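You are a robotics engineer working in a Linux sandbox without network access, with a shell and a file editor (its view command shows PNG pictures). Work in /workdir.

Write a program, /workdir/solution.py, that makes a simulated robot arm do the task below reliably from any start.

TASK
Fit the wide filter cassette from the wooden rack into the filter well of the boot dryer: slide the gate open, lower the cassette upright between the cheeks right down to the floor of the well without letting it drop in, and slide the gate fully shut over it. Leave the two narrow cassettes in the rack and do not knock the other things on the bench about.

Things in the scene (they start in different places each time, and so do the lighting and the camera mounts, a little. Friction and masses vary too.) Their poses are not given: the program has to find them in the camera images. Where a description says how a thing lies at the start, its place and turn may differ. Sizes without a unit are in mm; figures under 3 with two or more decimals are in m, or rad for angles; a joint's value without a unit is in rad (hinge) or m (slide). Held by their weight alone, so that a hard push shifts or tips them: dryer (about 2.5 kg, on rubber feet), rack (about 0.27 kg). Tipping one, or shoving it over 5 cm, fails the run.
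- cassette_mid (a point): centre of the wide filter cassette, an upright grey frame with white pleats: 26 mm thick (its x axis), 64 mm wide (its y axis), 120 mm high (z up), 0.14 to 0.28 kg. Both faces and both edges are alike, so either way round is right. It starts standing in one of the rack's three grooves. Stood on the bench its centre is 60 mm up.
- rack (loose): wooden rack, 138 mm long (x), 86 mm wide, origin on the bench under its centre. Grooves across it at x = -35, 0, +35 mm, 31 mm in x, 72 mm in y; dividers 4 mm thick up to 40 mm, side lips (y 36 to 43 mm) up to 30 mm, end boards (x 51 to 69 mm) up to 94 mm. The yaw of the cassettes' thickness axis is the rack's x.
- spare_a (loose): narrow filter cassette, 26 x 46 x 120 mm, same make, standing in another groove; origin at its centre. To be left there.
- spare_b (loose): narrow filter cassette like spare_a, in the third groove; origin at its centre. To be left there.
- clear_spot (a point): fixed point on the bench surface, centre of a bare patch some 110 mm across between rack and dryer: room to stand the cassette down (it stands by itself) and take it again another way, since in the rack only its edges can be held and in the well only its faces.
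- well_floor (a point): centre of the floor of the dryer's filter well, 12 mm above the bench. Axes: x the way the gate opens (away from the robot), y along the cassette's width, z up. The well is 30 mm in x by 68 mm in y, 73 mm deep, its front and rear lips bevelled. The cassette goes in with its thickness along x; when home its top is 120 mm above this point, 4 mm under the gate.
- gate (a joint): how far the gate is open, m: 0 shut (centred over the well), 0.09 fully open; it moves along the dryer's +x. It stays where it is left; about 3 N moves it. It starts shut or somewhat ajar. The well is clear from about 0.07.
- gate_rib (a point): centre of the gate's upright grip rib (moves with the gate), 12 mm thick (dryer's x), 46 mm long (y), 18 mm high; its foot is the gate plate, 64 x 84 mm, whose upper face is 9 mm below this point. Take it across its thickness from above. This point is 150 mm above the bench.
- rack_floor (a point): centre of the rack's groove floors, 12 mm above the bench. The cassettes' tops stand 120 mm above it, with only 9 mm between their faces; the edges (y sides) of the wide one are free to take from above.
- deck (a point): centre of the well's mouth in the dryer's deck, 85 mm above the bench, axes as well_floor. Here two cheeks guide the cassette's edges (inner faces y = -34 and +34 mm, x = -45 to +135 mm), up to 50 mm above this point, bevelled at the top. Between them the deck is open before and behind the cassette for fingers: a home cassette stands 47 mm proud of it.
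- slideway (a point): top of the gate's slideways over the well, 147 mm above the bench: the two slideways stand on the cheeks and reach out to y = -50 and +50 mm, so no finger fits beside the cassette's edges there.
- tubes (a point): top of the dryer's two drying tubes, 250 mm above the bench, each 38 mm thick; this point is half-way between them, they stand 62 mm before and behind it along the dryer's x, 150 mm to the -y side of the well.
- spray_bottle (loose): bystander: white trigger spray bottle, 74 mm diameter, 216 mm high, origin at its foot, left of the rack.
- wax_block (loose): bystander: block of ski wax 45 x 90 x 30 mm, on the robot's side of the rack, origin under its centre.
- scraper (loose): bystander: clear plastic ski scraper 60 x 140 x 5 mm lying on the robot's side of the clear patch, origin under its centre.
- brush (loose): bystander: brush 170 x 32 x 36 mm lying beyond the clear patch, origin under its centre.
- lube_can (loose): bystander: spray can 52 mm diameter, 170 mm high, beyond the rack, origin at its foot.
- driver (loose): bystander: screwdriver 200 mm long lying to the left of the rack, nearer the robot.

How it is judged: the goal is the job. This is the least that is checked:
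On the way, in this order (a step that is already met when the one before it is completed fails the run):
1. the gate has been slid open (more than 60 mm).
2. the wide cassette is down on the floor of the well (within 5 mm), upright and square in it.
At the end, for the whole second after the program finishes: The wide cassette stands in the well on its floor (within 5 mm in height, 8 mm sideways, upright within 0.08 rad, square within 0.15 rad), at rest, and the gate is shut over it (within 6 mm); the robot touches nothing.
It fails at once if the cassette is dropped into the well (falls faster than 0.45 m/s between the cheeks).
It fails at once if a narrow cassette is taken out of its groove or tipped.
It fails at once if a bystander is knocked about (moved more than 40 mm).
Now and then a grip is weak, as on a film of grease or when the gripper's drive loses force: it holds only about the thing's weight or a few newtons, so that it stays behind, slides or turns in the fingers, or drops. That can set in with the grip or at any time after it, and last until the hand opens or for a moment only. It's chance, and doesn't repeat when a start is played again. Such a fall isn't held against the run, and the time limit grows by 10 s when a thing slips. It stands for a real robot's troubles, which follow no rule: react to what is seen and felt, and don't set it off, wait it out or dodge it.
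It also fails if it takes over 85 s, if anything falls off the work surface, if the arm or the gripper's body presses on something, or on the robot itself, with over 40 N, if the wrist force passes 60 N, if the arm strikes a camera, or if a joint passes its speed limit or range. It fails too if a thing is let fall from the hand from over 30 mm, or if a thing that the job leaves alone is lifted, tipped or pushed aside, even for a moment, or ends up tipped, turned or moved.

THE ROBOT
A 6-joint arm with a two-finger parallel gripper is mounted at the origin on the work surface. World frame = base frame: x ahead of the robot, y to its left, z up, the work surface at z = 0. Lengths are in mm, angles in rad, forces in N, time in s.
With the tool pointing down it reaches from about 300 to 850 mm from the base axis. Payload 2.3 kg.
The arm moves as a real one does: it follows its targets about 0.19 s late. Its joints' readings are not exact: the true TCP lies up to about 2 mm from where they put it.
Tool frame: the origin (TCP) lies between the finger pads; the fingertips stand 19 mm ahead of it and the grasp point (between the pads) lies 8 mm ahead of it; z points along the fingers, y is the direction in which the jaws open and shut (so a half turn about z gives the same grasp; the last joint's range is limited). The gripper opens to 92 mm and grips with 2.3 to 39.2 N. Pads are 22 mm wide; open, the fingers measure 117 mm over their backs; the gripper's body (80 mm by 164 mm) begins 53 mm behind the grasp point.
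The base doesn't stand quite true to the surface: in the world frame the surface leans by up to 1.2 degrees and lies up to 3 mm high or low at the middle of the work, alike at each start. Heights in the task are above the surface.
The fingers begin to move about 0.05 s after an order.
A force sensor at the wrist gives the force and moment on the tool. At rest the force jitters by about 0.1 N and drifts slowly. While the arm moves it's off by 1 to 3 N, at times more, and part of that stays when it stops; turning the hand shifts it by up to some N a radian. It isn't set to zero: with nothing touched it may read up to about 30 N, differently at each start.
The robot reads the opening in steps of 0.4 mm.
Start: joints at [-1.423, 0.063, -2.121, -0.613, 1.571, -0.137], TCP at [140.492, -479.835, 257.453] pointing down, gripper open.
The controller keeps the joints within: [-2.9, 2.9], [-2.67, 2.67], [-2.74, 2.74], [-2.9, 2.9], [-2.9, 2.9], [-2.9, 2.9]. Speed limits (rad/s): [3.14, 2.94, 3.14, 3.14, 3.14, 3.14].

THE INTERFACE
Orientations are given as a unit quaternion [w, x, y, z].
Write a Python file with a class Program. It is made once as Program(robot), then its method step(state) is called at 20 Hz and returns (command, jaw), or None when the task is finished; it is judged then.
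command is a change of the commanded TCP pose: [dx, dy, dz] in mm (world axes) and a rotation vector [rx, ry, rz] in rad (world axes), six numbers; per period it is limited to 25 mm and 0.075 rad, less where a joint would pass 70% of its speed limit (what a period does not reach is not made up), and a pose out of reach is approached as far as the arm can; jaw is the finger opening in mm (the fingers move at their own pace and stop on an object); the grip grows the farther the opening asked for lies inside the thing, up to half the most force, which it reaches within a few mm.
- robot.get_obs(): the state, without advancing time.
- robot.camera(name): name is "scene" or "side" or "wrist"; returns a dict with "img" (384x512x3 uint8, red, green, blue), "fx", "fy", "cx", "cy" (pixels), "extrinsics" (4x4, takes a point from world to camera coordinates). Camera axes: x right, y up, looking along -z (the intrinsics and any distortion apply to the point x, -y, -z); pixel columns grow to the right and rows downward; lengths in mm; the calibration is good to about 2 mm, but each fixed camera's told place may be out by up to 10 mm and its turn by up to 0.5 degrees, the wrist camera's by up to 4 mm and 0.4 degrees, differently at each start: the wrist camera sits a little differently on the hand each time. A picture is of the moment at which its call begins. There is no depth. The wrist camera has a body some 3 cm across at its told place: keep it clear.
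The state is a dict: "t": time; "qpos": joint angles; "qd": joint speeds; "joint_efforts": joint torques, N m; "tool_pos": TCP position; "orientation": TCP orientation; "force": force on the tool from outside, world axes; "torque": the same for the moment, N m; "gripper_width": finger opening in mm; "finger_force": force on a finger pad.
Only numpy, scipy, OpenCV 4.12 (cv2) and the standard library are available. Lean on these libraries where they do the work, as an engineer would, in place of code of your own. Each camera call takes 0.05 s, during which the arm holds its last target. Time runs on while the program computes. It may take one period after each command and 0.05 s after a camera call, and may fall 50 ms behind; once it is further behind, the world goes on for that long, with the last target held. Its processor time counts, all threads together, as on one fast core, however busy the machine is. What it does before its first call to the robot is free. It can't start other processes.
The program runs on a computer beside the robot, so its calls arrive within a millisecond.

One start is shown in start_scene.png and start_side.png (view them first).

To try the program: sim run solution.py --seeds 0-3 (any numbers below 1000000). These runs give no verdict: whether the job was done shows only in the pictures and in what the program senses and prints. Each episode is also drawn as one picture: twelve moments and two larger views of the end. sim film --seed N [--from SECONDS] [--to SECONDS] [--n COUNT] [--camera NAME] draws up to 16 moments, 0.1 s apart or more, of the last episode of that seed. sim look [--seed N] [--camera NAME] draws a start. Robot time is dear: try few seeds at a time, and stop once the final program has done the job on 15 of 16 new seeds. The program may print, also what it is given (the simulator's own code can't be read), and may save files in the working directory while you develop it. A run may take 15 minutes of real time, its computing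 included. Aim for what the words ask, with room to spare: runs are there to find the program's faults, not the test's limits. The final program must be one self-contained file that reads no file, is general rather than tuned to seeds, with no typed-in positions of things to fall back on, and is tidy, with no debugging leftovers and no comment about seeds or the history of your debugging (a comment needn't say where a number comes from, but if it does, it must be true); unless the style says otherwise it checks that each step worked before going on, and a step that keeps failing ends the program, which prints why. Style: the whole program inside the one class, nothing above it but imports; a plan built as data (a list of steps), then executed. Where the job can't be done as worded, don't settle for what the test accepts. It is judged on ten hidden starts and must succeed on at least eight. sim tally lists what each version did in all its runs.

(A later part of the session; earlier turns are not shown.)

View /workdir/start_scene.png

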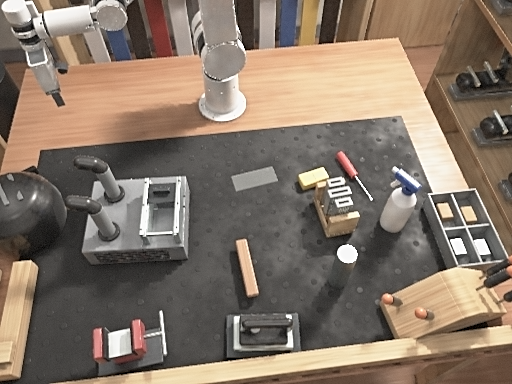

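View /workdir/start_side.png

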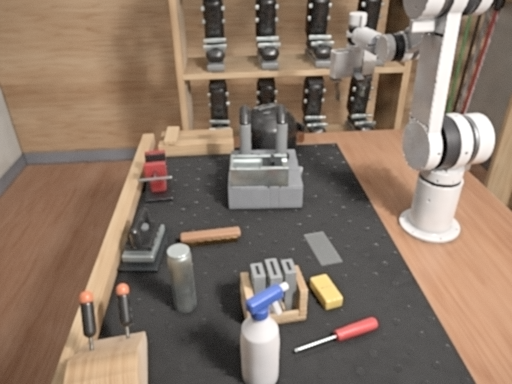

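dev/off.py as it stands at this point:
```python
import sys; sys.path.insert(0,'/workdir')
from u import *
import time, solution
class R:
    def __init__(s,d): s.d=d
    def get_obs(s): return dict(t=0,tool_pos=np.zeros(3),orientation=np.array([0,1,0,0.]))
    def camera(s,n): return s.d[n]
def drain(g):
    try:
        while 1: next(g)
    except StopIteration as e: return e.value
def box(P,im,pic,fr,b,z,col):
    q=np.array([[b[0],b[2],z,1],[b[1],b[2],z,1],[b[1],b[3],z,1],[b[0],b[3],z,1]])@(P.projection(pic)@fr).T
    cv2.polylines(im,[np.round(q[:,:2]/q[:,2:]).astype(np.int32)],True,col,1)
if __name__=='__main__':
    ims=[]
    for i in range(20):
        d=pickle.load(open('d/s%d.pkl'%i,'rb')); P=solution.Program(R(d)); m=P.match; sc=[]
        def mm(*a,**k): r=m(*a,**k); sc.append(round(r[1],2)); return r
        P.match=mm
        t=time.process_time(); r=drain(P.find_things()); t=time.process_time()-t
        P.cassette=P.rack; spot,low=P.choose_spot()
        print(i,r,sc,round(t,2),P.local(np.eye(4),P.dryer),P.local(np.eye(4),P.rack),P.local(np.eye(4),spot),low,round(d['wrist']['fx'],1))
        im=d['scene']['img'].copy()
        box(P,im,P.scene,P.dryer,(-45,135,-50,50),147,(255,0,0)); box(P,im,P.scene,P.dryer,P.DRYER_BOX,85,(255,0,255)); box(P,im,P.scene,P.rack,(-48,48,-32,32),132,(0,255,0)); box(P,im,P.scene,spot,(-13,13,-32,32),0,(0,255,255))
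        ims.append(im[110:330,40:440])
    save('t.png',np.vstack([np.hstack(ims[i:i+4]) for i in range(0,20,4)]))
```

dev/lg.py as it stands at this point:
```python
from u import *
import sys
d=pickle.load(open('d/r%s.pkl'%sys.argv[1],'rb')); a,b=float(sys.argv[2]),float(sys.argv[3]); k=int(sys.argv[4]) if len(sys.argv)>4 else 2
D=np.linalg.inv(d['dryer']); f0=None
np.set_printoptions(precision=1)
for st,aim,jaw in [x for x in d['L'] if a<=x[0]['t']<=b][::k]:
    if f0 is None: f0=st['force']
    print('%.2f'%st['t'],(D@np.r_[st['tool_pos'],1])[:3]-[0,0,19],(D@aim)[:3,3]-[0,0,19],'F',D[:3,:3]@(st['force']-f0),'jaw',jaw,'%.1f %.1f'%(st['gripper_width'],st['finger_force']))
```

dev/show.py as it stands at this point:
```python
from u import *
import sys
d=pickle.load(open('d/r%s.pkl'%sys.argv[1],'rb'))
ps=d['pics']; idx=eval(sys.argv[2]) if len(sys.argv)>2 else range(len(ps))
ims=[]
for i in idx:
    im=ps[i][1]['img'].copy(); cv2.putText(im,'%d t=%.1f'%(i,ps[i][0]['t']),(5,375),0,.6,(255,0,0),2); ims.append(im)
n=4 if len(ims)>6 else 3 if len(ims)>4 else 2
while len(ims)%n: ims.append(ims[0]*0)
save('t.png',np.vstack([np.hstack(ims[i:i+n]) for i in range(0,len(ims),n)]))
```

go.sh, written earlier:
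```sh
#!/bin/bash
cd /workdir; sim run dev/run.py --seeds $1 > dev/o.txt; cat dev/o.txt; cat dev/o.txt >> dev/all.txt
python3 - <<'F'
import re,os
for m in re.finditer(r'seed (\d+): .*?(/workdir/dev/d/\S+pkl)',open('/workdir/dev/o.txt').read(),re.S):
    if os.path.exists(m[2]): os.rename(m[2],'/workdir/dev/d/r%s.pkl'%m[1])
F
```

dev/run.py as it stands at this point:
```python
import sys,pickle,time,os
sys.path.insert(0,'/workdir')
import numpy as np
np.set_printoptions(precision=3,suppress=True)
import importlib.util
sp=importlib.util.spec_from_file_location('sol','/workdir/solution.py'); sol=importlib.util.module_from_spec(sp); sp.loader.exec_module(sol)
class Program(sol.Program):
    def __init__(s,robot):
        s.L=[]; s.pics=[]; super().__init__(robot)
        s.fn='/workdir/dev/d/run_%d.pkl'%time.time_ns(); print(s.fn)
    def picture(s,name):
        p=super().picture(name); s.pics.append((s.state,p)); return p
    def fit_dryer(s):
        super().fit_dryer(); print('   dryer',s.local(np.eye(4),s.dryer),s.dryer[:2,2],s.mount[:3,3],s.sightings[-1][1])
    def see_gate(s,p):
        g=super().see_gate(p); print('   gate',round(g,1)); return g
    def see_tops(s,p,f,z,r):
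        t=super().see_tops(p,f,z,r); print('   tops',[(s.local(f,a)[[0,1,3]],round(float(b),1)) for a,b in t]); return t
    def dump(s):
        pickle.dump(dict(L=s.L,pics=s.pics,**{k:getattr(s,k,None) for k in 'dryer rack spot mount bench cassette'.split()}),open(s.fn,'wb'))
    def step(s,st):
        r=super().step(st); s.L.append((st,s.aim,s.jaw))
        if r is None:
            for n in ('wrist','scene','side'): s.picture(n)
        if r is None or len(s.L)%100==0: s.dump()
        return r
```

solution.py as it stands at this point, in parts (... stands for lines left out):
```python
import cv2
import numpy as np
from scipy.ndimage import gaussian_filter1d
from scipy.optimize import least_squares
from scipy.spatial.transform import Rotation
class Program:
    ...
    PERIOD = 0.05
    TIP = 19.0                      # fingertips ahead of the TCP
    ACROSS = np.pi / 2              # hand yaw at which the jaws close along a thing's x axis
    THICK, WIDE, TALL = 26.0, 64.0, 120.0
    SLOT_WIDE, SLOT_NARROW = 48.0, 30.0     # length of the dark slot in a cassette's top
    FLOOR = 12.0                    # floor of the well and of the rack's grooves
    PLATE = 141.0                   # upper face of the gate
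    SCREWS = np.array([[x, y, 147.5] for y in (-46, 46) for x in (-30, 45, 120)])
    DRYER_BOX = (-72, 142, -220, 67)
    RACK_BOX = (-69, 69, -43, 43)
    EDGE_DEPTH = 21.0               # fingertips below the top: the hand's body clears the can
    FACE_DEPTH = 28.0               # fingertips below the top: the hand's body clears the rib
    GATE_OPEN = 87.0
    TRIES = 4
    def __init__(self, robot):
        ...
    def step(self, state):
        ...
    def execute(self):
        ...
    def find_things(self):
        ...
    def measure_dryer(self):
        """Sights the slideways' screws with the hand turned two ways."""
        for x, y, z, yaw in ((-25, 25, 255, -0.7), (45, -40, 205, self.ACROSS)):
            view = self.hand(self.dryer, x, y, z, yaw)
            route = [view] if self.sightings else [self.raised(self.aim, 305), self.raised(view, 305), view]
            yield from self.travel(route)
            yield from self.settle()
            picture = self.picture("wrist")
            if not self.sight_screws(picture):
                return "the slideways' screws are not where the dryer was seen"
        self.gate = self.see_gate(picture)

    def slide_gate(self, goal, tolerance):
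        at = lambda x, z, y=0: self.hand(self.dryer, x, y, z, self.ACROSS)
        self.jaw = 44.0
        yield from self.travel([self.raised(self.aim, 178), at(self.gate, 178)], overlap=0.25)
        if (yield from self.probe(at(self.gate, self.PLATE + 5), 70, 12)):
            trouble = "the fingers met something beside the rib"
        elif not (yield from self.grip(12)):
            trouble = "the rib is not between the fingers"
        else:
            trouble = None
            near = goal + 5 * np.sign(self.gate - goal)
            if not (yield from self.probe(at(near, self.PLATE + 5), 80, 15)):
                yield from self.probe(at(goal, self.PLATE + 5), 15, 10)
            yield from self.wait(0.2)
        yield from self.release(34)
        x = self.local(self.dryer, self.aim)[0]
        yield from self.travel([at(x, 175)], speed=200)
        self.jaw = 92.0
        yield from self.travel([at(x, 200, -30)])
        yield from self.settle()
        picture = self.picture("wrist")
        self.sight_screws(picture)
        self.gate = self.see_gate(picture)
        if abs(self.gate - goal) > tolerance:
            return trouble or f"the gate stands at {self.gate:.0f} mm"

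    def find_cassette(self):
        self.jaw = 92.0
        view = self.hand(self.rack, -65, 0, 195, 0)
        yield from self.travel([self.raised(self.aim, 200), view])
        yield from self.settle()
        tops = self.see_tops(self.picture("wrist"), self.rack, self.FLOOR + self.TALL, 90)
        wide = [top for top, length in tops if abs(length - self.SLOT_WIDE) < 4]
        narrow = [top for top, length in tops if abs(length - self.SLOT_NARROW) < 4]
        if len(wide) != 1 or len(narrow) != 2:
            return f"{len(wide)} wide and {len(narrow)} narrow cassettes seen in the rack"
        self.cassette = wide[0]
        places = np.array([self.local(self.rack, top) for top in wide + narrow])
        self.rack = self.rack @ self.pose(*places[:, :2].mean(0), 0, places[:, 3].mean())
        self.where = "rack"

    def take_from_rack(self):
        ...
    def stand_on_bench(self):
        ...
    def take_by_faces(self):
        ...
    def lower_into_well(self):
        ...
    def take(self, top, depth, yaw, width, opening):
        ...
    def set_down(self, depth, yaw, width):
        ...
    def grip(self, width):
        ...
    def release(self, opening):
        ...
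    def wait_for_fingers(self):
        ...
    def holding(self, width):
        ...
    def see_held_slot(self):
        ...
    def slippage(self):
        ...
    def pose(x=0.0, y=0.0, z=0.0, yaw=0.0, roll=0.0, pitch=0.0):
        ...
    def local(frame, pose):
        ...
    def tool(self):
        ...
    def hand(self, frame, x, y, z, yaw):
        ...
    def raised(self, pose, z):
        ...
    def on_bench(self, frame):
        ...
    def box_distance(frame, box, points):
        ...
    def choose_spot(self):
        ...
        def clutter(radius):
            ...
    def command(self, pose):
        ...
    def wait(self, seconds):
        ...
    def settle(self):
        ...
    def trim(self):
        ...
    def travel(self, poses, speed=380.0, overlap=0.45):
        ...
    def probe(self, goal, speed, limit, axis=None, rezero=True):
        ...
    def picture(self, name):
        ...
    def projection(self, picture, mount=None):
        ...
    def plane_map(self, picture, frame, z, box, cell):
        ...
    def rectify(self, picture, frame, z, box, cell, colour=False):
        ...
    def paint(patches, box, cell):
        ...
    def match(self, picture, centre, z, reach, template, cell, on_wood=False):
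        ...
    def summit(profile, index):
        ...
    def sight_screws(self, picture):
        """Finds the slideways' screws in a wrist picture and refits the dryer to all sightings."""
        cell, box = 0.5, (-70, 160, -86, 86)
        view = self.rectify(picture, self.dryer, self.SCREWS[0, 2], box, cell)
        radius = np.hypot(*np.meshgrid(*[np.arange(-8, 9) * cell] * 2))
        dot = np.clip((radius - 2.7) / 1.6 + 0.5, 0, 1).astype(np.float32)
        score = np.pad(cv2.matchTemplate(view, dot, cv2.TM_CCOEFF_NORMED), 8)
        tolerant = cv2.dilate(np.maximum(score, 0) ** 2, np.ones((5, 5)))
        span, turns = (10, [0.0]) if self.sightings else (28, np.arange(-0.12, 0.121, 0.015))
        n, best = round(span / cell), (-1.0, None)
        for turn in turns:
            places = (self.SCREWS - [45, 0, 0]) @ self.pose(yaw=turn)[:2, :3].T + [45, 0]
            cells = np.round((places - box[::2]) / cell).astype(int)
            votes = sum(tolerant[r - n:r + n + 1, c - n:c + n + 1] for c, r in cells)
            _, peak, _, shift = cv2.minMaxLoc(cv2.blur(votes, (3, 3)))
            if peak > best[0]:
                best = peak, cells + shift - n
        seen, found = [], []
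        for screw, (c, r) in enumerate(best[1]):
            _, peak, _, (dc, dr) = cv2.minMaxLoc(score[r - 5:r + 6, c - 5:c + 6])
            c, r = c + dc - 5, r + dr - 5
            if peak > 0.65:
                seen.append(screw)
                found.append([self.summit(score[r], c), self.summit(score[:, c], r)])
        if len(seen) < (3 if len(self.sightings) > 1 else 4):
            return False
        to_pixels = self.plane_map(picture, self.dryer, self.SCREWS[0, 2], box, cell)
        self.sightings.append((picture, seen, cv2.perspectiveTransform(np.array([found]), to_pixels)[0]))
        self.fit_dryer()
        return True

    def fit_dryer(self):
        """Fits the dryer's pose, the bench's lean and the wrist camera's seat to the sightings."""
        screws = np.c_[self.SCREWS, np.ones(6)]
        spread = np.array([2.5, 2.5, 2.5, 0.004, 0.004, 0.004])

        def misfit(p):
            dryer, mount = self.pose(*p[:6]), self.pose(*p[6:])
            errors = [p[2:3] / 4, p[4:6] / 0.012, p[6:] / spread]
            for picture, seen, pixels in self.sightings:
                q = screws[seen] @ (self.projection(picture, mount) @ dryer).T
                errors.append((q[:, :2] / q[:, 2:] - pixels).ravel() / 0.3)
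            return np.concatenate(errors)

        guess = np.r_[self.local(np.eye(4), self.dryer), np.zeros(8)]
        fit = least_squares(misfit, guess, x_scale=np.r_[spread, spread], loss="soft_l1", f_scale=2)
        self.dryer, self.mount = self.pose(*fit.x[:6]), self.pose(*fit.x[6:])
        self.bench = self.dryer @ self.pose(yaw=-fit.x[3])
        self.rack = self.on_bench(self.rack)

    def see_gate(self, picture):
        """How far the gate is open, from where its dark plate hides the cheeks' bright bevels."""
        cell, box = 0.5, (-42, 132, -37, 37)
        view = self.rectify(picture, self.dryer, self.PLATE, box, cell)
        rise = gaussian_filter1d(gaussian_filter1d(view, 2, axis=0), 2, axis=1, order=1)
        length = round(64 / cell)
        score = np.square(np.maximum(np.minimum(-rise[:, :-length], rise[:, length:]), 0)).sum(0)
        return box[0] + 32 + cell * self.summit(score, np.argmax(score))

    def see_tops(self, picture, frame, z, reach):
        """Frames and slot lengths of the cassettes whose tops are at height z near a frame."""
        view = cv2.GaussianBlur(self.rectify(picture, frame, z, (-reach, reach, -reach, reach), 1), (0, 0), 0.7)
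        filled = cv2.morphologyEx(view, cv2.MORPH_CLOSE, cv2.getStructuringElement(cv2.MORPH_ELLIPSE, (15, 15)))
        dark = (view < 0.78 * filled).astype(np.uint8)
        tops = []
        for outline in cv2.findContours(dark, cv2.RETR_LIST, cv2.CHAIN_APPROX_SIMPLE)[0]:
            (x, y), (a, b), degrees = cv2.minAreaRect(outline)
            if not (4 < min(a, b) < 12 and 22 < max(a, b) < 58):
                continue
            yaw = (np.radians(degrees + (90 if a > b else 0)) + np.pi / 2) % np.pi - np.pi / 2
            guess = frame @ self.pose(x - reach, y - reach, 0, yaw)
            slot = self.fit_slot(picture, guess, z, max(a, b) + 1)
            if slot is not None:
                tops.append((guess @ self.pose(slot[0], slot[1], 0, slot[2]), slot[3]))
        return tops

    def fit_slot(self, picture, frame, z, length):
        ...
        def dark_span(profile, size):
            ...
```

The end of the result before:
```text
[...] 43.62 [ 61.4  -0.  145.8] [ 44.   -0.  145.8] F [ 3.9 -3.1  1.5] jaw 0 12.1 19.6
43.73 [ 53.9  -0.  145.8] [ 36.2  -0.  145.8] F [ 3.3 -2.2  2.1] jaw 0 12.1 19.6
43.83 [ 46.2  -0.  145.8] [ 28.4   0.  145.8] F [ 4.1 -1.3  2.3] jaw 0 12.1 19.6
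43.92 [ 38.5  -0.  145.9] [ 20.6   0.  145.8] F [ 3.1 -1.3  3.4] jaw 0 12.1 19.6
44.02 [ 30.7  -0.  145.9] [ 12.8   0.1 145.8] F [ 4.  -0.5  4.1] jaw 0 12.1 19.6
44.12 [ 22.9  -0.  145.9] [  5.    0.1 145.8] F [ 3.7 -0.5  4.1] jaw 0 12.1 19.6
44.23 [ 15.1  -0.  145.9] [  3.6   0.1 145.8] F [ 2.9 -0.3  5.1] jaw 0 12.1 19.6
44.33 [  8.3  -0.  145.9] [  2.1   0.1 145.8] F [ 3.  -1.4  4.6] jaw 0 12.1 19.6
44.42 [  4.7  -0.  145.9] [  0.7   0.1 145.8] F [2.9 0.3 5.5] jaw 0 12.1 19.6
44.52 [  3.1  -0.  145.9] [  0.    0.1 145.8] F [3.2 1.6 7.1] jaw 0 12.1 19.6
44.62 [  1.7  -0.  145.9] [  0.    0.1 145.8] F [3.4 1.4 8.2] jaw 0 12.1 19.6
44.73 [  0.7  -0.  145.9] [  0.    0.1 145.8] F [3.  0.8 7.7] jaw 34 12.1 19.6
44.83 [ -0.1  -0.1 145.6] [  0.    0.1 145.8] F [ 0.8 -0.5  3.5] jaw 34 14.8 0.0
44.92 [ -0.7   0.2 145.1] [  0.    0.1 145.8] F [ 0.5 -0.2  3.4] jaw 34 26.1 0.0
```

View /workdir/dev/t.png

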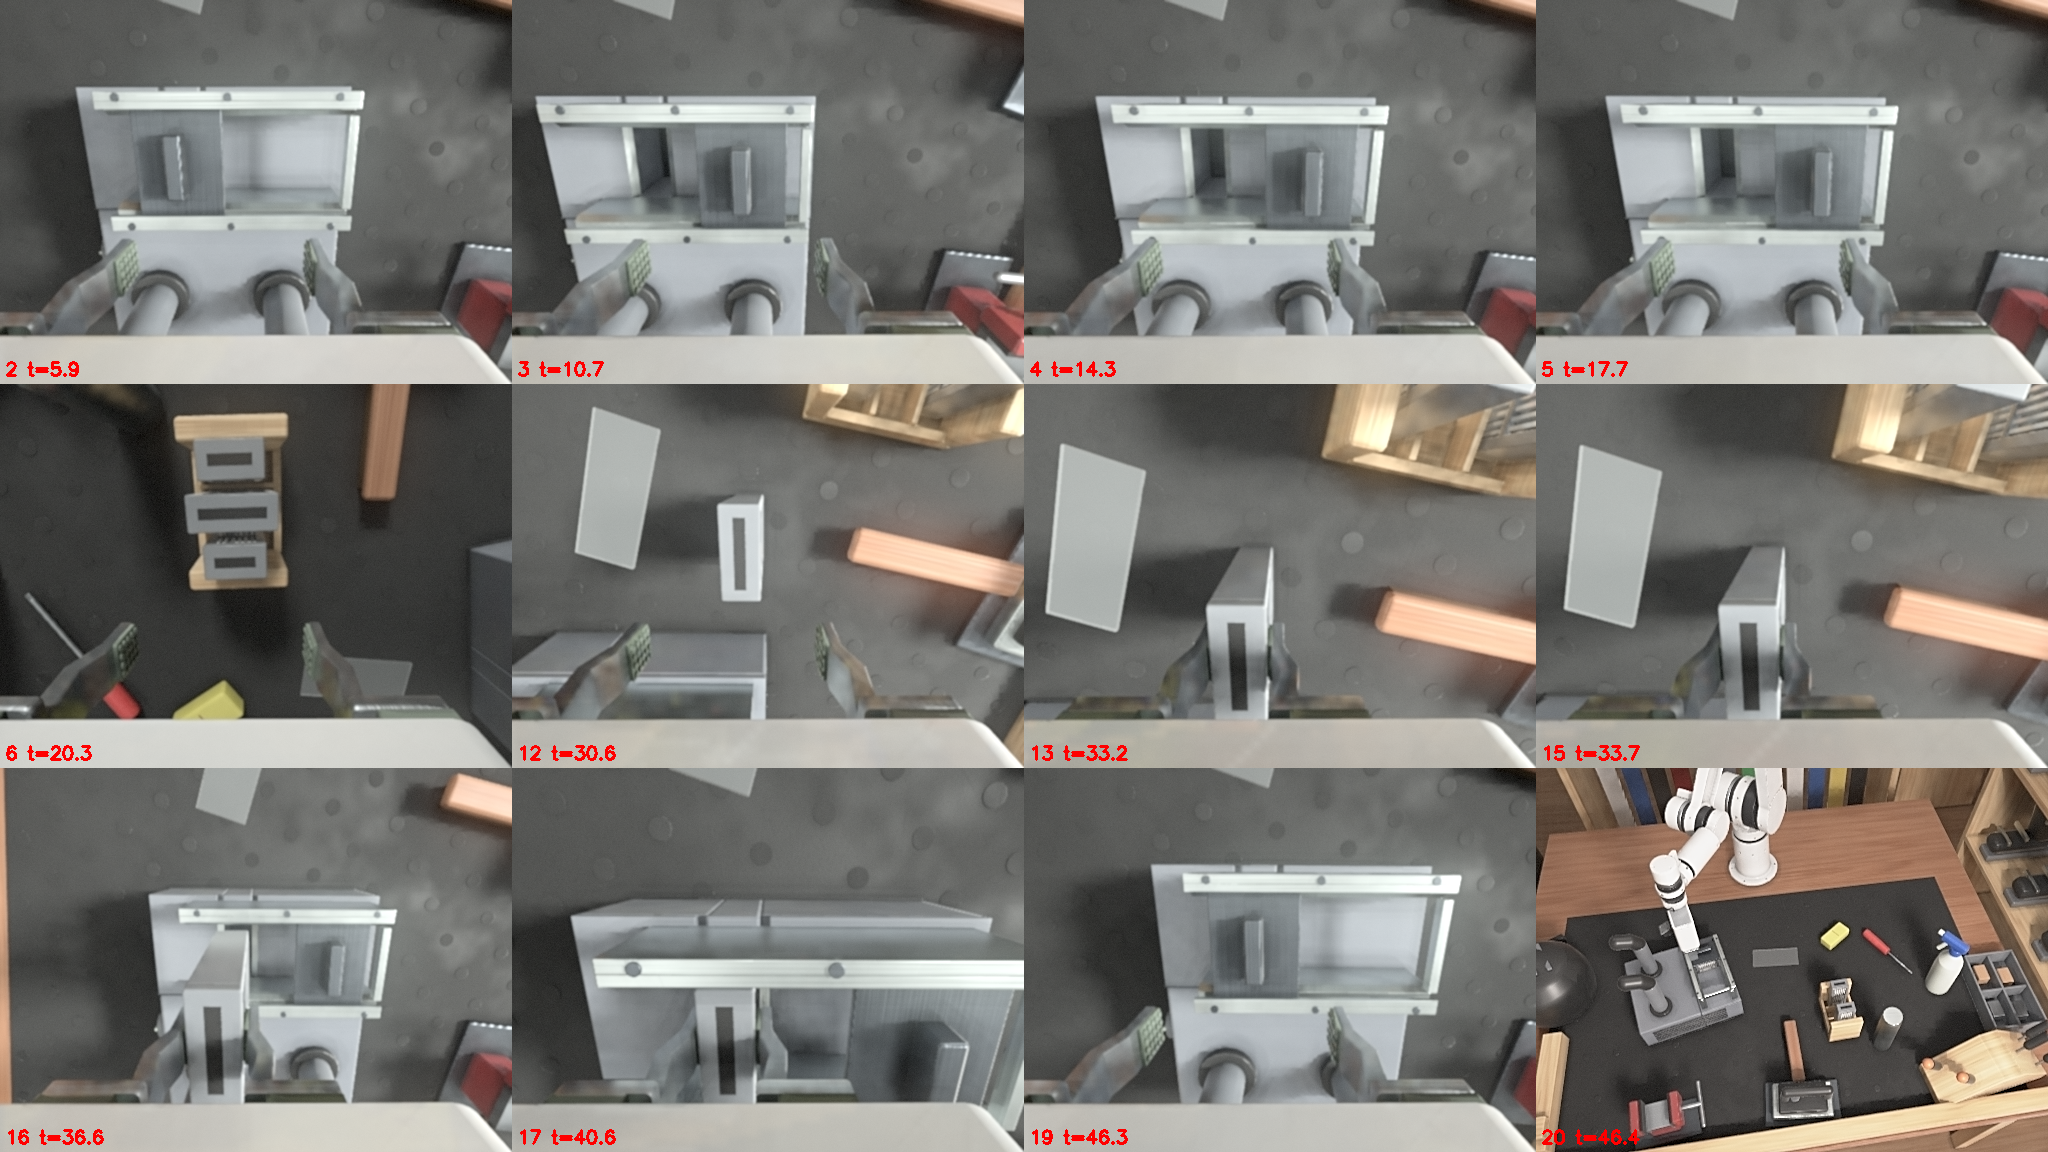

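```bash
cd /workdir/dev; cat > a4.py <<'E'
from off import *
from scipy.optimize import least_squares
def load(n):
    d=pickle.load(open('d/r%s.pkl'%n,'rb')); P=solution.Program(R({}))
    for k in 'dryer rack spot mount bench cassette'.split(): setattr(P,k,d[k])
    return P,d
if __name__=='__main__':
  for n in sys.argv[1:]:
    P,d=load(n); P.fit_dryer=lambda:None; P.sightings=[0,0]
    for st,p in d['pics']:
        if p['wrist'] and np.hypot(*P.local(P.dryer,P.pose(*st['tool_pos']))[:2])<110 and P.sight_screws(p):
            _,seen,px=P.sightings[-1]; S=np.c_[P.SCREWS,np.ones(6)][seen]
            def f(x):
                q=S@(P.projection(p)@P.dryer@P.pose(*x)).T; return (q[:,:2]/q[:,2:]-px).ravel()
            s=least_squares(f,np.zeros(4)); print(n,round(st['t'],1),len(seen),s.x,round(s.fun.std(),2),st['qd'],st['qpos'][5].round(2))
E
python3 a4.py 0 1 2
```

```text
0 3.2 5 [-0.082 -0.203  1.059  0.   ] 0.16 [-0.     0.001 -0.005 -0.017 -0.003 -0.   ] 0.55
0 6.2 6 [-0.018 -0.019  0.07  -0.   ] 0.25 [-0.003 -0.001  0.005 -0.003  0.001 -0.019] -1.82
0 10.8 6 [ 0.061  0.028 -0.143  0.   ] 0.22 [-0.003 -0.    -0.001  0.02   0.002 -0.014] -1.78
0 29.8 4 [-0.155  0.127  0.638 -0.001] 0.24 [-0.003 -0.001  0.001  0.001 -0.    -0.   ] -1.76
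0 39.5 6 [-0.093 -0.005  0.039 -0.   ] 0.27 [-0.001 -0.002  0.001  0.013  0.002 -0.01 ] -1.82
0 39.5 6 [-0.116  0.015  0.02  -0.   ] 0.27 [-0.     0.001  0.003  0.009  0.002 -0.005] -1.82
1 2.9 6 [-0.024  0.078 -0.087 -0.002] 0.23 [ 0.001  0.002 -0.006 -0.017 -0.001  0.001] -0.05
1 5.9 6 [ 0.08  -0.045  0.005  0.001] 0.51 [-0.003 -0.001  0.003  0.     0.001 -0.014] -2.31
1 10.7 6 [ 0.285 -0.08  -0.031  0.002] 0.46 [-0.001 -0.     0.003  0.013  0.001 -0.007] -2.25
1 14.3 5 [-0.082  0.099  0.149 -0.001] 0.26 [-0.001 -0.002  0.006  0.015  0.    -0.006] -2.3
1 17.7 5 [-0.071  0.068  0.05  -0.001] 0.24 [-0.003 -0.001  0.006  0.015  0.001 -0.008] -2.3
1 36.6 5 [ 0.033 -0.052 -0.352 -0.001] 0.22 [-0.001 -0.003 -0.001  0.001  0.002  0.001] -2.32
1 46.3 5 [-0.034 -0.101 -0.2    0.   ] 0.2 [ 0.    -0.001  0.006  0.015  0.001 -0.008] -2.37
1 46.3 5 [-0.027 -0.07  -0.15   0.   ] 0.22 [-0.003 -0.001  0.014  0.008 -0.    -0.003] -2.37
2 3.3 5 [-0.014 -0.097  0.641  0.001] 0.11 [ 0.001 -0.    -0.005 -0.013  0.001 -0.001] 0.53
2 6.3 6 [-0.01   0.023  0.183 -0.001] 0.32 [-0.003 -0.001  0.003  0.003  0.    -0.016] -1.81
2 10.9 6 [ 0.127  0.064 -0.003 -0.   ] 0.32 [-0.001  0.001 -0.001  0.018  0.001 -0.014] -1.77
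2 32.4 5 [ 0.053  0.077  0.187 -0.   ] 0.17 [-0.003 -0.003 -0.001 -0.001  0.003  0.001] -1.76
2 42.2 6 [-0.097 -0.051 -0.031  0.   ] 0.23 [ 0.     0.002  0.001  0.012  0.002 -0.01 ] -1.82
2 42.2 6 [-0.09  -0.075  0.02   0.   ] 0.23 [ 0.     0.     0.002  0.008 -0.    -0.006] -1.82
```

```bash
cd /workdir/dev; python3 - <<'E'
s=open('../solution.py').read()
a=s.index('    def see_gate'); b=s.index('    def see_tops')
s=s[:a]+'''    def see_gate(self, picture):
        """How far the gate is open: its plate has two edges that run from slideway to slideway."""
        cell, box = 0.5, (-39, 127, -36, 36)
        view = np.log(self.rectify(picture, self.dryer, self.PLATE, box, cell, colour=True) + 10)
        view = gaussian_filter1d(view, 3, axis=0)
        sharp = gaussian_filter1d(view, 1.5, axis=1, order=1) - gaussian_filter1d(view, 6, axis=1, order=1)
        edge = np.tanh(np.linalg.norm(sharp, axis=2) / 0.04)
        length = round(64 / cell)
        paired = np.minimum(edge[:, :-length], edge[:, length:])
        score = paired.mean(0) + paired[:20].mean(0) + paired[-20:].mean(0)
        self.dbg = score
        return box[0] + 32 + cell * self.summit(score, np.argmax(score))

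'''+s[b:]
a=s.index('        def misfit'); b=s.index('        self.bench = self.dryer @')
s=s[:a]+'''        def misfit(p):
            dryer, mount, play = self.pose(*p[:6]), self.pose(*p[6:12]), p[12:].reshape(-1, 3)
            errors = [p[2:3] / 4, p[4:6] / 0.012, p[6:12] / spread, play.ravel() / 0.4]
            for (picture, seen, pixels), shift in zip(self.sightings, play):
                q = (screws[seen] + np.r_[shift, 0]) @ (self.projection(picture, mount) @ dryer).T
                errors.append((q[:, :2] / q[:, 2:] - pixels).ravel() / 0.3)
            return np.concatenate(errors)

        guess = np.r_[self.local(np.eye(4), self.dryer), np.zeros(8 + 3 * len(self.sightings))]
        fit = least_squares(misfit, guess, x_scale="jac", loss="soft_l1", f_scale=2)
        self.dryer, self.mount = self.pose(*fit.x[:6]), self.pose(*fit.x[6:12])
'''+s[b:]
open('../solution.py','w').write(s)
E
cat > a5.py <<'E'
from a4 import *
for n in sys.argv[1:]:
    P,d=load(n); P.sightings=[]
    for st,p in d['pics']:
        if p['wrist'] and st['gripper_width']>85 and np.hypot(*P.local(P.dryer,P.pose(*st['tool_pos']))[:2])<110:
            ok=P.sight_screws(p); g=P.see_gate(p); sc=P.dbg; k=np.argmax(sc); o=sc.copy(); o[max(k-6,0):k+7]=0
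            print(n,round(st['t'],1),ok,'gate %.1f  %.2f second %.2f at %.0f'%(g,sc.max(),o.max(),np.argmax(o)/2-7),P.local(np.eye(4),P.dryer),P.dryer[:2,2],P.mount[:3,3])
E
python3 a5.py 0 1 2
```

```text
0 3.2 True gate 20.4  1.98 second 0.94 at 17 [ 455.236 -130.053    1.165   -0.245] [-0.014 -0.005] [-0.     0.134 -0.431]
0 6.2 True gate 18.1  1.74 second 1.26 at 22 [ 457.794 -130.907    0.757   -0.246] [-0.013  0.001] [2.445 1.235 0.084]
0 10.8 True gate 86.6  1.66 second 1.08 at 90 [ 457.88  -130.957    0.618   -0.245] [-0.013  0.001] [2.374 1.161 0.101]
0 39.5 True gate 1.5  2.20 second 1.39 at -2 [ 457.535 -131.029    0.578   -0.244] [-0.011  0.001] [2.755 1.303 0.197]
0 39.5 True gate 1.4  2.16 second 1.43 at -2 [ 457.334 -130.981    0.608   -0.244] [-0.01   0.001] [2.891 1.386 0.222]
1 2.9 True gate 8.8  1.73 second 1.12 at 6 [ 435.985 -169.57    -0.498    0.218] [-0.015 -0.004] [-0.    -0.058  0.185]
1 5.9 True gate 9.5  1.77 second 0.62 at 6 [ 437.202 -172.994   -0.466    0.219] [-0.019  0.006] [-1.252  0.018  0.186]
1 10.7 True gate 87.7  1.12 second 0.81 at 48 [ 437.274 -172.659   -0.452    0.221] [-0.02   0.004] [-1.416 -0.009  0.114]
1 14.3 True gate 86.1  0.93 second 0.58 at 24 [ 437.27  -173.02    -0.452    0.221] [-0.02   0.007] [-1.304 -0.094  0.099]
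1 17.7 True gate 87.0  1.15 second 0.55 at 49 [ 437.278 -173.248   -0.462    0.221] [-0.02   0.008] [-1.22  -0.158  0.098]
1 46.3 True gate 2.1  1.12 second 0.40 at -5 [ 437.316 -173.49    -0.444    0.222] [-0.02   0.009] [-1.05  -0.118  0.186]
1 46.3 True gate -0.2  1.05 second 0.41 at -5 [ 437.339 -173.633   -0.437    0.223] [-0.02   0.009] [-0.955 -0.108  0.224]
2 3.3 True gate 15.2  1.78 second 0.69 at 18 [ 479.557 -122.164   -0.059   -0.212] [-0.009 -0.001] [ 0.    -0.007  0.022]
2 6.3 True gate 14.8  1.75 second 0.86 at 18 [ 483.871 -122.601   -0.39    -0.213] [-0.016  0.002] [1.835 1.551 0.629]
2 10.9 True gate 87.2  1.89 second 0.99 at 48 [ 484.144 -122.313   -0.499   -0.212] [-0.017  0.001] [1.635 1.468 0.649]
2 42.2 True gate 1.2  2.32 second 1.05 at -2 [ 483.857 -122.464   -0.533   -0.209] [-0.015  0.001] [1.841 1.766 0.745]
2 42.2 True gate 1.2  2.18 second 1.14 at 4 [ 483.709 -122.52    -0.507   -0.208] [-0.014  0.001] [1.876 1.896 0.769]
```

```bash
cd /workdir/dev; python3 - <<'E'
s=open('../solution.py').read()
def rep(a,b):
    global s
    assert a in s,a
    s=s.replace(a,b)
a=s.index('    def see_gate'); b=s.index('    def see_tops')
s=s[:a]+'''    def see_gate(self, picture, expected, spread):
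        """How far the gate is open: its plate has two edges that run from slideway to slideway."""
        cell, box = 0.5, (-39, 127, -36, 36)
        view = np.log(self.rectify(picture, self.dryer, self.PLATE, box, cell) + 10)
        rise = gaussian_filter1d(gaussian_filter1d(view, 3, axis=0), 1.5, axis=1, order=1)
        edge = np.maximum(np.abs(rise) - gaussian_filter1d(np.abs(rise), 6, axis=1), 0)
        length = round(64 / cell)
        paired = np.tanh(np.minimum(edge[:, :-length], edge[:, length:]) / 0.02)
        score = paired.mean(0) + paired[:20].mean(0) + paired[-20:].mean(0)
        openings = box[0] + 32 + cell * np.arange(len(score))
        self.dbg = score.copy()
        score *= np.where(np.abs(openings - expected) < spread, 2, 1)
        return openings[np.argmax(score)]

'''+s[b:]
rep('''            if not self.sight_screws(picture):
                return "the slideways' screws are not where the dryer was seen"
        self.gate = self.see_gate(picture)''','''            if not self.sight_screws(picture):
                return "the slideways' screws are not where the dryer was seen"
        self.gate = self.see_gate(picture, 20, 25)''')
rep('''        self.gate = self.see_gate(picture)
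        if abs''','''        self.gate = self.see_gate(picture, x, 0 if trouble else 4)
        if abs''')
rep("        self.sightings.append(","        del self.sightings[2:]\n        self.sightings.append(")
rep('''        self.cassette = wide[0]
        places''','''        self.cassette = wide[0]
        places''')
open('../solution.py','w').write(s)
E
sed -i 's/def see_gate(s,p):/def see_gate(s,p,*a):/; s/super().see_gate(p)/super().see_gate(p,*a)/' run.py; sed -i 's/P.see_gate(p)/P.see_gate(p,0,0)/' a5.py; python3 a5.py 0 1 2 | cut -c1-60; ./go.sh 3-10 | grep -v "done$" | grep -v "/workdir"
```

```text
0 3.2 True gate 20.5  1.83 second 0.42 at 84 [ 455.236 -130.
0 6.2 True gate 20.0  0.96 second 0.44 at 83 [ 457.794 -130.
0 10.8 True gate 87.5  0.71 second 0.48 at 62 [ 457.88  -130
0 39.5 True gate 1.5  1.38 second 0.13 at 63 [ 457.267 -130.
0 39.5 True gate 1.5  1.36 second 0.11 at 78 [ 457.272 -130.
1 2.9 True gate 9.0  1.36 second 0.30 at 84 [ 435.985 -169.5
1 5.9 True gate 9.5  1.02 second 0.10 at 90 [ 437.202 -172.9
1 10.7 True gate 87.5  0.49 second 0.49 at 46 [ 437.274 -172
1 14.3 True gate 87.0  0.34 second 0.29 at 38 [ 437.203 -173
1 17.7 True gate 87.0  0.88 second 0.41 at 49 [ 437.256 -173
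1 46.3 True gate 0.0  0.51 second 0.24 at 13 [ 437.198 -173.
1 46.3 True gate 0.0  0.52 second 0.13 at 25 [ 437.218 -173.
2 3.3 True gate 15.0  1.80 second 0.17 at 3 [ 479.557 -122.1
2 6.3 True gate 15.0  1.48 second 0.41 at 26 [ 483.871 -122.
2 10.9 True gate 87.0  1.65 second 0.39 at 66 [ 484.144 -122
2 42.2 True gate 1.0  2.32 second 0.11 at 46 [ 483.601 -122.
2 42.2 True gate 1.0  2.22 second 0.19 at 50 [ 483.54  -122.
seed 3: ran (41.38 s, 0.23 s of it while the program computed)
  peaks (forces smoothed over 0.04 s; joint_speed as a share of its limit): {'wrist_N': 13.79, 'joint_speed': 0.66}
  printed:
       dryer [ 427.458 -210.676    0.313    0.035] [-0.013 -0.004] [ 0.     0.036 -0.117] [0, 1, 3, 4, 5]
       dryer [ 428.166 -210.59     0.366    0.035] [-0.015  0.005] [ 1.234 -0.798 -0.39 ] [0, 1, 2, 3, 4, 5]
       gate 2.5
       dryer [ 428.3   -210.459    0.275    0.036] [-0.016  0.004] [ 1.223 -0.89  -0.445] [0, 1, 2, 3, 4, 5]
       gate 87.5
       tops [(array([-35.96 ,  -2.196,  -0.034]), 29.7), (array([-0.444, -3.509, -0.033]), 29.4), (array([35.089, -4.606, -0.036]), 48.2)]
       test lift 0.01829077127851828
       in hand 0.00962608357932788
       landed True -2.5428966594322873 0.11410601136958895
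       tops [(array([-0.178, -0.275,  0.001]), 47.5)]
       test lift 0.018285847861468394
       in hand 0.03159580353653274
       bottom 10.44417295035258 0.021392070059016305
       dryer [ 427.462 -210.572    0.368    0.035] [-0.011  0.004] [ 1.684 -0.605 -0.309] [0, 1, 2, 3, 4, 5]
       gate 0.0
seed 4: ran (40.39 s, 0.24 s of it while the program computed)
  peaks (forces smoothed over 0.04 s; joint_speed as a share of its limit): {'wrist_N': 16.4, 'joint_speed': 0.58}
  printed:
       dryer [431.169 -96.055  -2.235  -0.211] [-0.011 -0.004] [ 0.001 -0.251  0.813] [0, 1, 3, 4, 5]
       dryer [431.82  -95.307  -2.558  -0.211] [-0.013  0.002] [ 1.159 -1.394  0.587] [0, 1, 2, 3, 4, 5]
       gate 16.0
       dryer [432.24  -95.435  -2.698  -0.211] [-0.016  0.003] [ 0.937 -1.545  0.58 ] [0, 1, 2, 3, 4, 5]
       gate 87.0
       tops [(array([51.016, -3.118,  0.107]), 29.4), (array([15.937, -6.877,  0.109]), 29.7), (array([-19.091, -10.639,   0.11 ]), 47.8)]
       test lift 0.022135382203021275
       in hand 0.0909021250326533
       landed True -1.5699466237133777 0.033745176246371085
       tops [(array([ 1.083, -0.34 , -0.   ]), 47.6)]
       test lift 0.01249363025440635
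       in hand 0.03419268383345015
       bottom 11.08069119103014 inf
       dryer [431.387 -95.331  -2.574  -0.212] [-0.011  0.002] [ 1.516 -1.317  0.612] [0, 1, 2, 3, 4, 5]
       gate 0.5
seed 5: ran (43.28 s, 0.12 s of it while the program computed)
  peaks (forces smoothed over 0.04 s; joint_speed as a share of its limit): {'wrist_N': 14.47, 'joint_speed': 0.52}
  printed:
       dryer [ 615.246 -197.07    -0.166   -0.116] [-0.012 -0.004] [ 0.    -0.019  0.062] [0, 1, 3, 4, 5]
       dryer [ 615.461 -193.526   -0.314   -0.116] [-0.017  0.002] [ 2.165 -3.531 -0.778] [0, 1, 2, 3, 4, 5]
       gate 1.5
       dryer [ 615.715 -193.581   -0.388   -0.114] [-0.019  0.004] [ 2.067 -3.781 -0.852] [0, 1, 2, 3, 4, 5]
       gate 86.5
       tops [(array([-31.497,   5.472,  -0.06 ]), 30.0), (array([ 4.317,  3.147, -0.065]), 30.1), (array([-13.16 ,  -1.94 ,   0.065]), 21.3), (array([40.101,  0.888, -0.066]), 48.6)]
       test lift 0.03551338557185801
       in hand 0.04042386718524702
       landed True -2.839733225229537 0.0843458649514158
       tops [(array([-0.456, -1.053,  0.001]), 48.0)]
       test lift 0.010108880723649395
       in hand 0.03759887617782525
       bottom 9.227779637490755 inf
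       dryer [ 614.965 -193.479   -0.335   -0.116] [-0.014  0.001] [ 2.548 -3.335 -0.739] [0, 1, 2, 3, 4, 5]
       gate 0.0
seed 6: ran (40.79 s, 0.24 s of it while the program computed)
  peaks (forces smoothed over 0.04 s; joint_speed as a share of its limit): {'wrist_N': 13.52, 'joint_speed': 0.6}
  printed:
       dryer [ 558.573 -142.331    3.017   -0.069] [-0.016 -0.002] [-0.001  0.33  -1.076] [0, 1, 2, 3, 4, 5]
       dryer [ 560.057 -141.503    2.835   -0.067] [-0.015  0.005] [ 2.515 -0.457 -1.256] [0, 1, 2, 3, 4, 5]
       gate 24.5
       dryer [ 560.315 -141.475    2.667   -0.066] [-0.017  0.005] [ 2.302 -0.586 -1.289] [0, 1, 2, 3, 4, 5]
       gate 87.0
       tops [(array([-33.819,  -7.685,  -0.009]), 29.6), (array([37.107, -8.815, -0.017]), 29.8), (array([ 1.654, -8.226, -0.02 ]), 47.9)]
       test lift 0.0020781586620217726
       in hand 0.04802918461550752
       landed True -1.4169827414658016 0.04086608881277521
       tops [(array([ 0.124, -0.84 ,  0.004]), 47.8)]
       test lift 0.1834548205935013
       in hand 0.1622623493398184
       bottom 9.526440669298978 0.20769396255414185
       dryer [ 559.477 -141.63     2.844   -0.067] [-0.011  0.005] [ 3.022 -0.286 -1.174] [0, 1, 2, 3, 4, 5]
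       gate 0.5
seed 7: ran (42.38 s, 0.18 s of it while the program computed)
  peaks (forces smoothed over 0.04 s; joint_speed as a share of its limit): {'wrist_N': 12.06, 'joint_speed': 0.45}
  printed:
       dryer [ 542.189 -257.397    0.726   -0.139] [-0.009 -0.004] [-0.     0.084 -0.27 ] [0, 1, 3, 4, 5]
       dryer [ 543.48  -258.672    0.469   -0.139] [-0.015  0.006] [-0.023 -0.475 -0.339] [0, 1, 2, 3, 4, 5]
       gate 7.0
       dryer [ 543.777 -258.444    0.399   -0.139] [-0.017  0.005] [-0.209 -0.512 -0.351] [0, 1, 2, 3, 4, 5]
       gate 86.5
       tops [(array([ 46.288, -10.715,  -0.014]), 29.9), (array([-25.407,  -9.852,  -0.012]), 30.1), (array([ 10.451, -10.29 ,  -0.011]), 48.5)]
       test lift 0.030238963440288282
       in hand 0.09253607988820559
       landed True -3.3097611327843737 0.23392768102152328
       tops [(array([ 0.624, -0.62 ,  0.   ]), 47.9)]
       test lift 0.0481136731658968
       in hand 0.11133465208988552
       bottom 9.619432662866956 inf
       dryer [ 543.008 -258.741    0.461   -0.139] [-0.012  0.007] [ 0.308 -0.399 -0.334] [0, 1, 2, 3, 4, 5]
       gate 1.0
seed 8: ran (40.37 s, 0.07 s of it while the program computed)
  peaks (forces smoothed over 0.04 s; joint_speed as a share of its limit): {'wrist_N': 12.26, 'joint_speed': 0.55}
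  printed:
       dryer [ 499.897 -125.972    0.873    0.135] [-0.01  -0.005] [-0.     0.101 -0.324] [0, 1, 2, 3, 4, 5]
       dryer [ 501.458 -126.161    0.511    0.134] [-0.017 -0.001] [ 0.32  -0.319 -0.307] [0, 1, 2, 3, 4, 5]
       gate 22.0
       dryer [ 501.762 -126.13     0.363    0.136] [-0.019 -0.001] [ 0.181 -0.662 -0.402] [0, 1, 2, 3, 4, 5]
       gate 87.5
       tops [(array([-11.9  ,   4.023,  -0.087]), 29.2), (array([23.107,  1.004, -0.085]), 29.3), (array([ 4.809,  3.052, -0.036]), 34.9), (array([-46.92 ,   7.039,  -0.085]), 47.3), (array([-30.087,   1.182,  -0.086]), 52.5)]
       test lift 0.00772342576870843
       in hand 0.1680915309624047
       landed True -1.2491663804837572 0.06050372293374201
       tops [(array([ 0.371, -1.194,  0.001]), 47.4)]
       test lift 0.019852080812393598
       in hand 0.06628412803162756
       bottom 11.176921683462027 0.12242866274408529
       dryer [ 501.24  -126.406    0.571    0.136] [-0.015 -0.001] [ 0.343 -0.197 -0.29 ] [0, 1, 2, 3, 4, 5]
       gate 0.0
seed 9: ran (35.84 s, 0.19 s of it while the program computed)
  peaks (forces smoothed over 0.04 s; joint_speed as a share of its limit): {'wrist_N': 14.72, 'joint_speed': 0.57}
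  printed:
       dryer [ 468.494 -168.409    0.453    0.133] [-0.013 -0.004] [-0.     0.053 -0.169] [0, 1, 3, 4, 5]
       dryer [ 469.861 -165.603    0.361    0.132] [-0.017 -0.   ] [ 2.817 -1.057 -0.464] [0, 1, 2, 3, 4, 5]
       gate 17.5
       dryer [ 470.104 -165.432    0.325    0.133] [-0.019 -0.001] [ 2.716 -1.185 -0.512] [0, 1, 2, 3, 4, 5]
       gate 87.0
       tops [(array([45.577,  0.359,  0.024]), 29.7), (array([-24.638,  -1.444,   0.028]), 29.2), (array([10.444, -0.413,  0.025]), 47.6)]
       test lift 0.017296264051602634
       in hand 0.05937541052435667
       landed True -0.6774264357999868 0.16721412444890724
       tops [(array([ 0.199, -0.911, -0.   ]), 47.4)]
       test lift 1.932787493312909
     29.3 s  take it by its faces: it did not come up with the fingers
       tops [(array([35.07 , -0.003, -0.002]), 29.7), (array([-35.177,   0.041,   0.003]), 29.1)]
     32.7 s  find the cassette: 0 wide and 2 narrow cassettes seen in the rack
       tops [(array([35.149,  0.046, -0.002]), 29.6), (array([-35.102,  -0.046,  -0.004]), 29.1)]
     33.2 s  find the cassette: 0 wide and 2 narrow cassettes seen in the rack
       tops [(array([35.044, -0.014, -0.007]), 29.8), (array([-35.15 ,   0.023,   0.001]), 29.2)]
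     33.8 s  find the cassette: 0 wide and 2 narrow cassettes seen in the rack
       tops [(array([35.036, -0.011, -0.007]), 29.8), (array([-35.144,   0.03 ,   0.001]), 29.1)]
     34.3 s  find the cassette: 0 wide and 2 narrow cassettes seen in the rack
    Giving up, cannot find the cassette: 0 wide and 2 narrow cassettes seen in the rack
seed 10: ran (42.57 s, 0.17 s of it while the program computed)
  peaks (forces smoothed over 0.04 s; joint_speed as a share of its limit): {'wrist_N': 12.54, 'joint_speed': 0.54}
  printed:
       dryer [ 540.404 -260.114   -1.471   -0.18 ] [-0.016 -0.003] [ 0.    -0.169  0.542] [0, 1, 3, 4, 5]
       dryer [ 540.381 -263.585   -1.58    -0.18 ] [-0.014  0.004] [-0.905  1.218  1.016] [0, 1, 2, 3, 4, 5]
       gate 12.5
       dryer [ 540.519 -263.391   -1.641   -0.179] [-0.015  0.004] [-0.941  1.177  0.976] [0, 1, 2, 3, 4, 5]
       gate 87.0
       tops [(array([ 2.14 , -7.63 ,  0.095]), 30.1), (array([-33.482, -11.006,   0.098]), 29.8), (array([37.752, -4.211,  0.092]), 48.4)]
       test lift 0.003958901825397514
       in hand 0.02177847329333366
       landed True -2.687946443257829 0.05229596152012126
       tops [(array([ 0.003, -0.946,  0.003]), 47.9)]
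       test lift 0.06178265665315378
       in hand 0.0720159526347108
       bottom 9.288654207186255 inf
       dryer [ 539.786 -263.634   -1.513   -0.18 ] [-0.011  0.004] [-0.38   1.372  1.077] [0, 1, 2, 3, 4, 5]
       gate 0.5
8 run
```

```bash
cd /workdir/dev; python3 lg.py 9 25.5 29 2; python3 show.py 9 "[10,11,12,13]"; cp t.png t2.png; python3 show.py 5 "[4,13,14,15]"
```

View /workdir/dev/t2.png

View /workdir/dev/t.png

```text
25.54 [ 61.4 166.5 134.1] [ 61.1 167.1 124.3] F [0. 0. 0.] jaw 48 47.8 0.0
25.64 [ 62.  166.5 132.9] [ 61.1 167.1 117.8] F [0.5 0.2 1. ] jaw 48 47.8 0.0
25.74 [ 61.5 166.7 126.7] [ 61.1 167.1 111.4] F [ 0.1 -0.2  0.1] jaw 48 47.8 0.0
25.84 [ 60.8 167.  118.9] [ 61.1 167.1 104.9] F [-0.4  0.3 -0.8] jaw 48 47.8 0.0
25.94 [ 60.6 167.1 112. ] [ 61.1 167.1  98.5] F [ 0.1  0.1 -0.4] jaw 48 47.8 0.0
26.04 [ 60.8 167.  105.9] [ 61.1 167.1  92. ] F [0.2 0.2 0.3] jaw 48 47.8 0.0
26.14 [ 60.9 167.   99.8] [ 61.1 167.1  92. ] F [ 0.6 -0.4 -0.1] jaw 48 47.8 0.0
26.24 [ 60.5 167.2  93.8] [ 61.1 167.1  92. ] F [ 0.4  0.2 -0.4] jaw 48 47.8 0.0
26.34 [ 60.3 167.2  91.3] [ 61.1 167.1  92. ] F [0.3 0.  0.1] jaw 48 47.8 0.0
26.44 [ 60.8 167.1  91.8] [ 61.1 167.1  92. ] F [0.3 0.1 0.4] jaw 48 47.8 0.0
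26.54 [ 61. 167.  92.] [ 61.1 167.1  92. ] F [0.1 0.1 0.2] jaw 48 47.8 0.0
26.64 [ 61.1 167.   92. ] [ 61.1 167.1  92. ] F [0.1 0.2 0.1] jaw 48 47.8 0.0
26.74 [ 61.1 167.   92. ] [ 61.1 167.1  92. ] F [0.1 0.1 0. ] jaw 48 47.8 0.0
26.84 [ 61.1 167.   92. ] [ 61.1 167.1  92. ] F [0.1 0.1 0.1] jaw 12.0 47.8 0.0
26.94 [ 61.  167.1  92. ] [ 61.1 167.1  92. ] F [0.1 0.1 0.3] jaw 12.0 40.1 0.0
27.04 [ 60.8 167.2  91.8] [ 61.1 167.1  92. ] F [0.1 0.2 0.2] jaw 12.0 27.2 0.0
27.14 [ 60.8 167.2  91.7] [ 61.1 167.1  92. ] F [0.3 0.2 0.5] jaw 12.0 25.7 19.6
27.24 [ 60.8 167.2  91.7] [ 61.1 167.1  93.1] F [0.4 0.1 1.5] jaw 12.0 25.7 19.6
27.39 [ 60.8 167.2  91.7] [ 61.1 167.1  98.5] F [ 0.4 -0.   1.5] jaw 12.0 26.1 12.0
27.49 [ 60.1 167.4  91.8] [ 61.1 167.1 100. ] F [ 0.6  0.1 -0.8] jaw 12.0 26.1 12.0
27.59 [ 60.  167.4  95.1] [ 61.1 167.1 100. ] F [ 0.3 -0.1 -2.7] jaw 12.0 25.7 19.6
27.69 [ 60.9 167.2  99. ] [ 61.1 167.1 100. ] F [ 0.1  0.4 -2.5] jaw 12.0 25.7 19.6
27.89 [ 60.9 167.2  99.7] [ 61.1 167.1  98. ] F [ 0.1  0.1 -2.7] jaw 12.0 25.7 19.6
27.99 [ 60.8 167.3  99.3] [ 61.1 167.1  96. ] F [ 0.  -0.2 -2.2] jaw 12.0 25.7 19.6
28.09 [ 60.9 167.2  98.1] [ 61.1 167.1  94. ] F [-0.3  0.1 -2.3] jaw 12.0 25.7 19.6
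28.19 [ 61.2 167.1  96.2] [ 61.1 167.1  92. ] F [-0.   0.3 -2.1] jaw 12.0 25.7 19.6
28.29 [ 61.5 167.1  94.3] [ 61.1 167.1  92. ] F [ 0.3 -0.2 -2.7] jaw 48 25.7 19.6
28.39 [ 61.7 167.   92.9] [ 61.1 167.1  92. ] F [0.3 0.3 0.1] jaw 48 33.8 0.0
28.49 [ 61.3 167.1  92. ] [ 61.1 167.1  92. ] F [ 0.1 -0.   0.2] jaw 48 45.1 0.0
28.59 [ 61.2 167.2  92. ] [ 61.1 167.1  92. ] F [0.2 0.2 0.1] jaw 48 47.5 0.0
28.69 [ 61.2 167.2  92. ] [ 61.1 167.1  93.1] F [0.1 0.2 0.2] jaw 48 47.8 0.0
28.79 [ 61.2 167.2  91.9] [ 61.1 167.1 101. ] F [0.2 0.2 0.2] jaw 48 47.8 0.0
28.89 [ 60.6 167.3  92.4] [ 61.1 167.1 114.4] F [-0.2 -0.4 -0.1] jaw 48 47.8 0.0
28.99 [ 58.9 167.8  96.9] [ 61.1 167.1 129.1] F [-0.1 -0.3 -0.6] jaw 48 47.8 0.0
```

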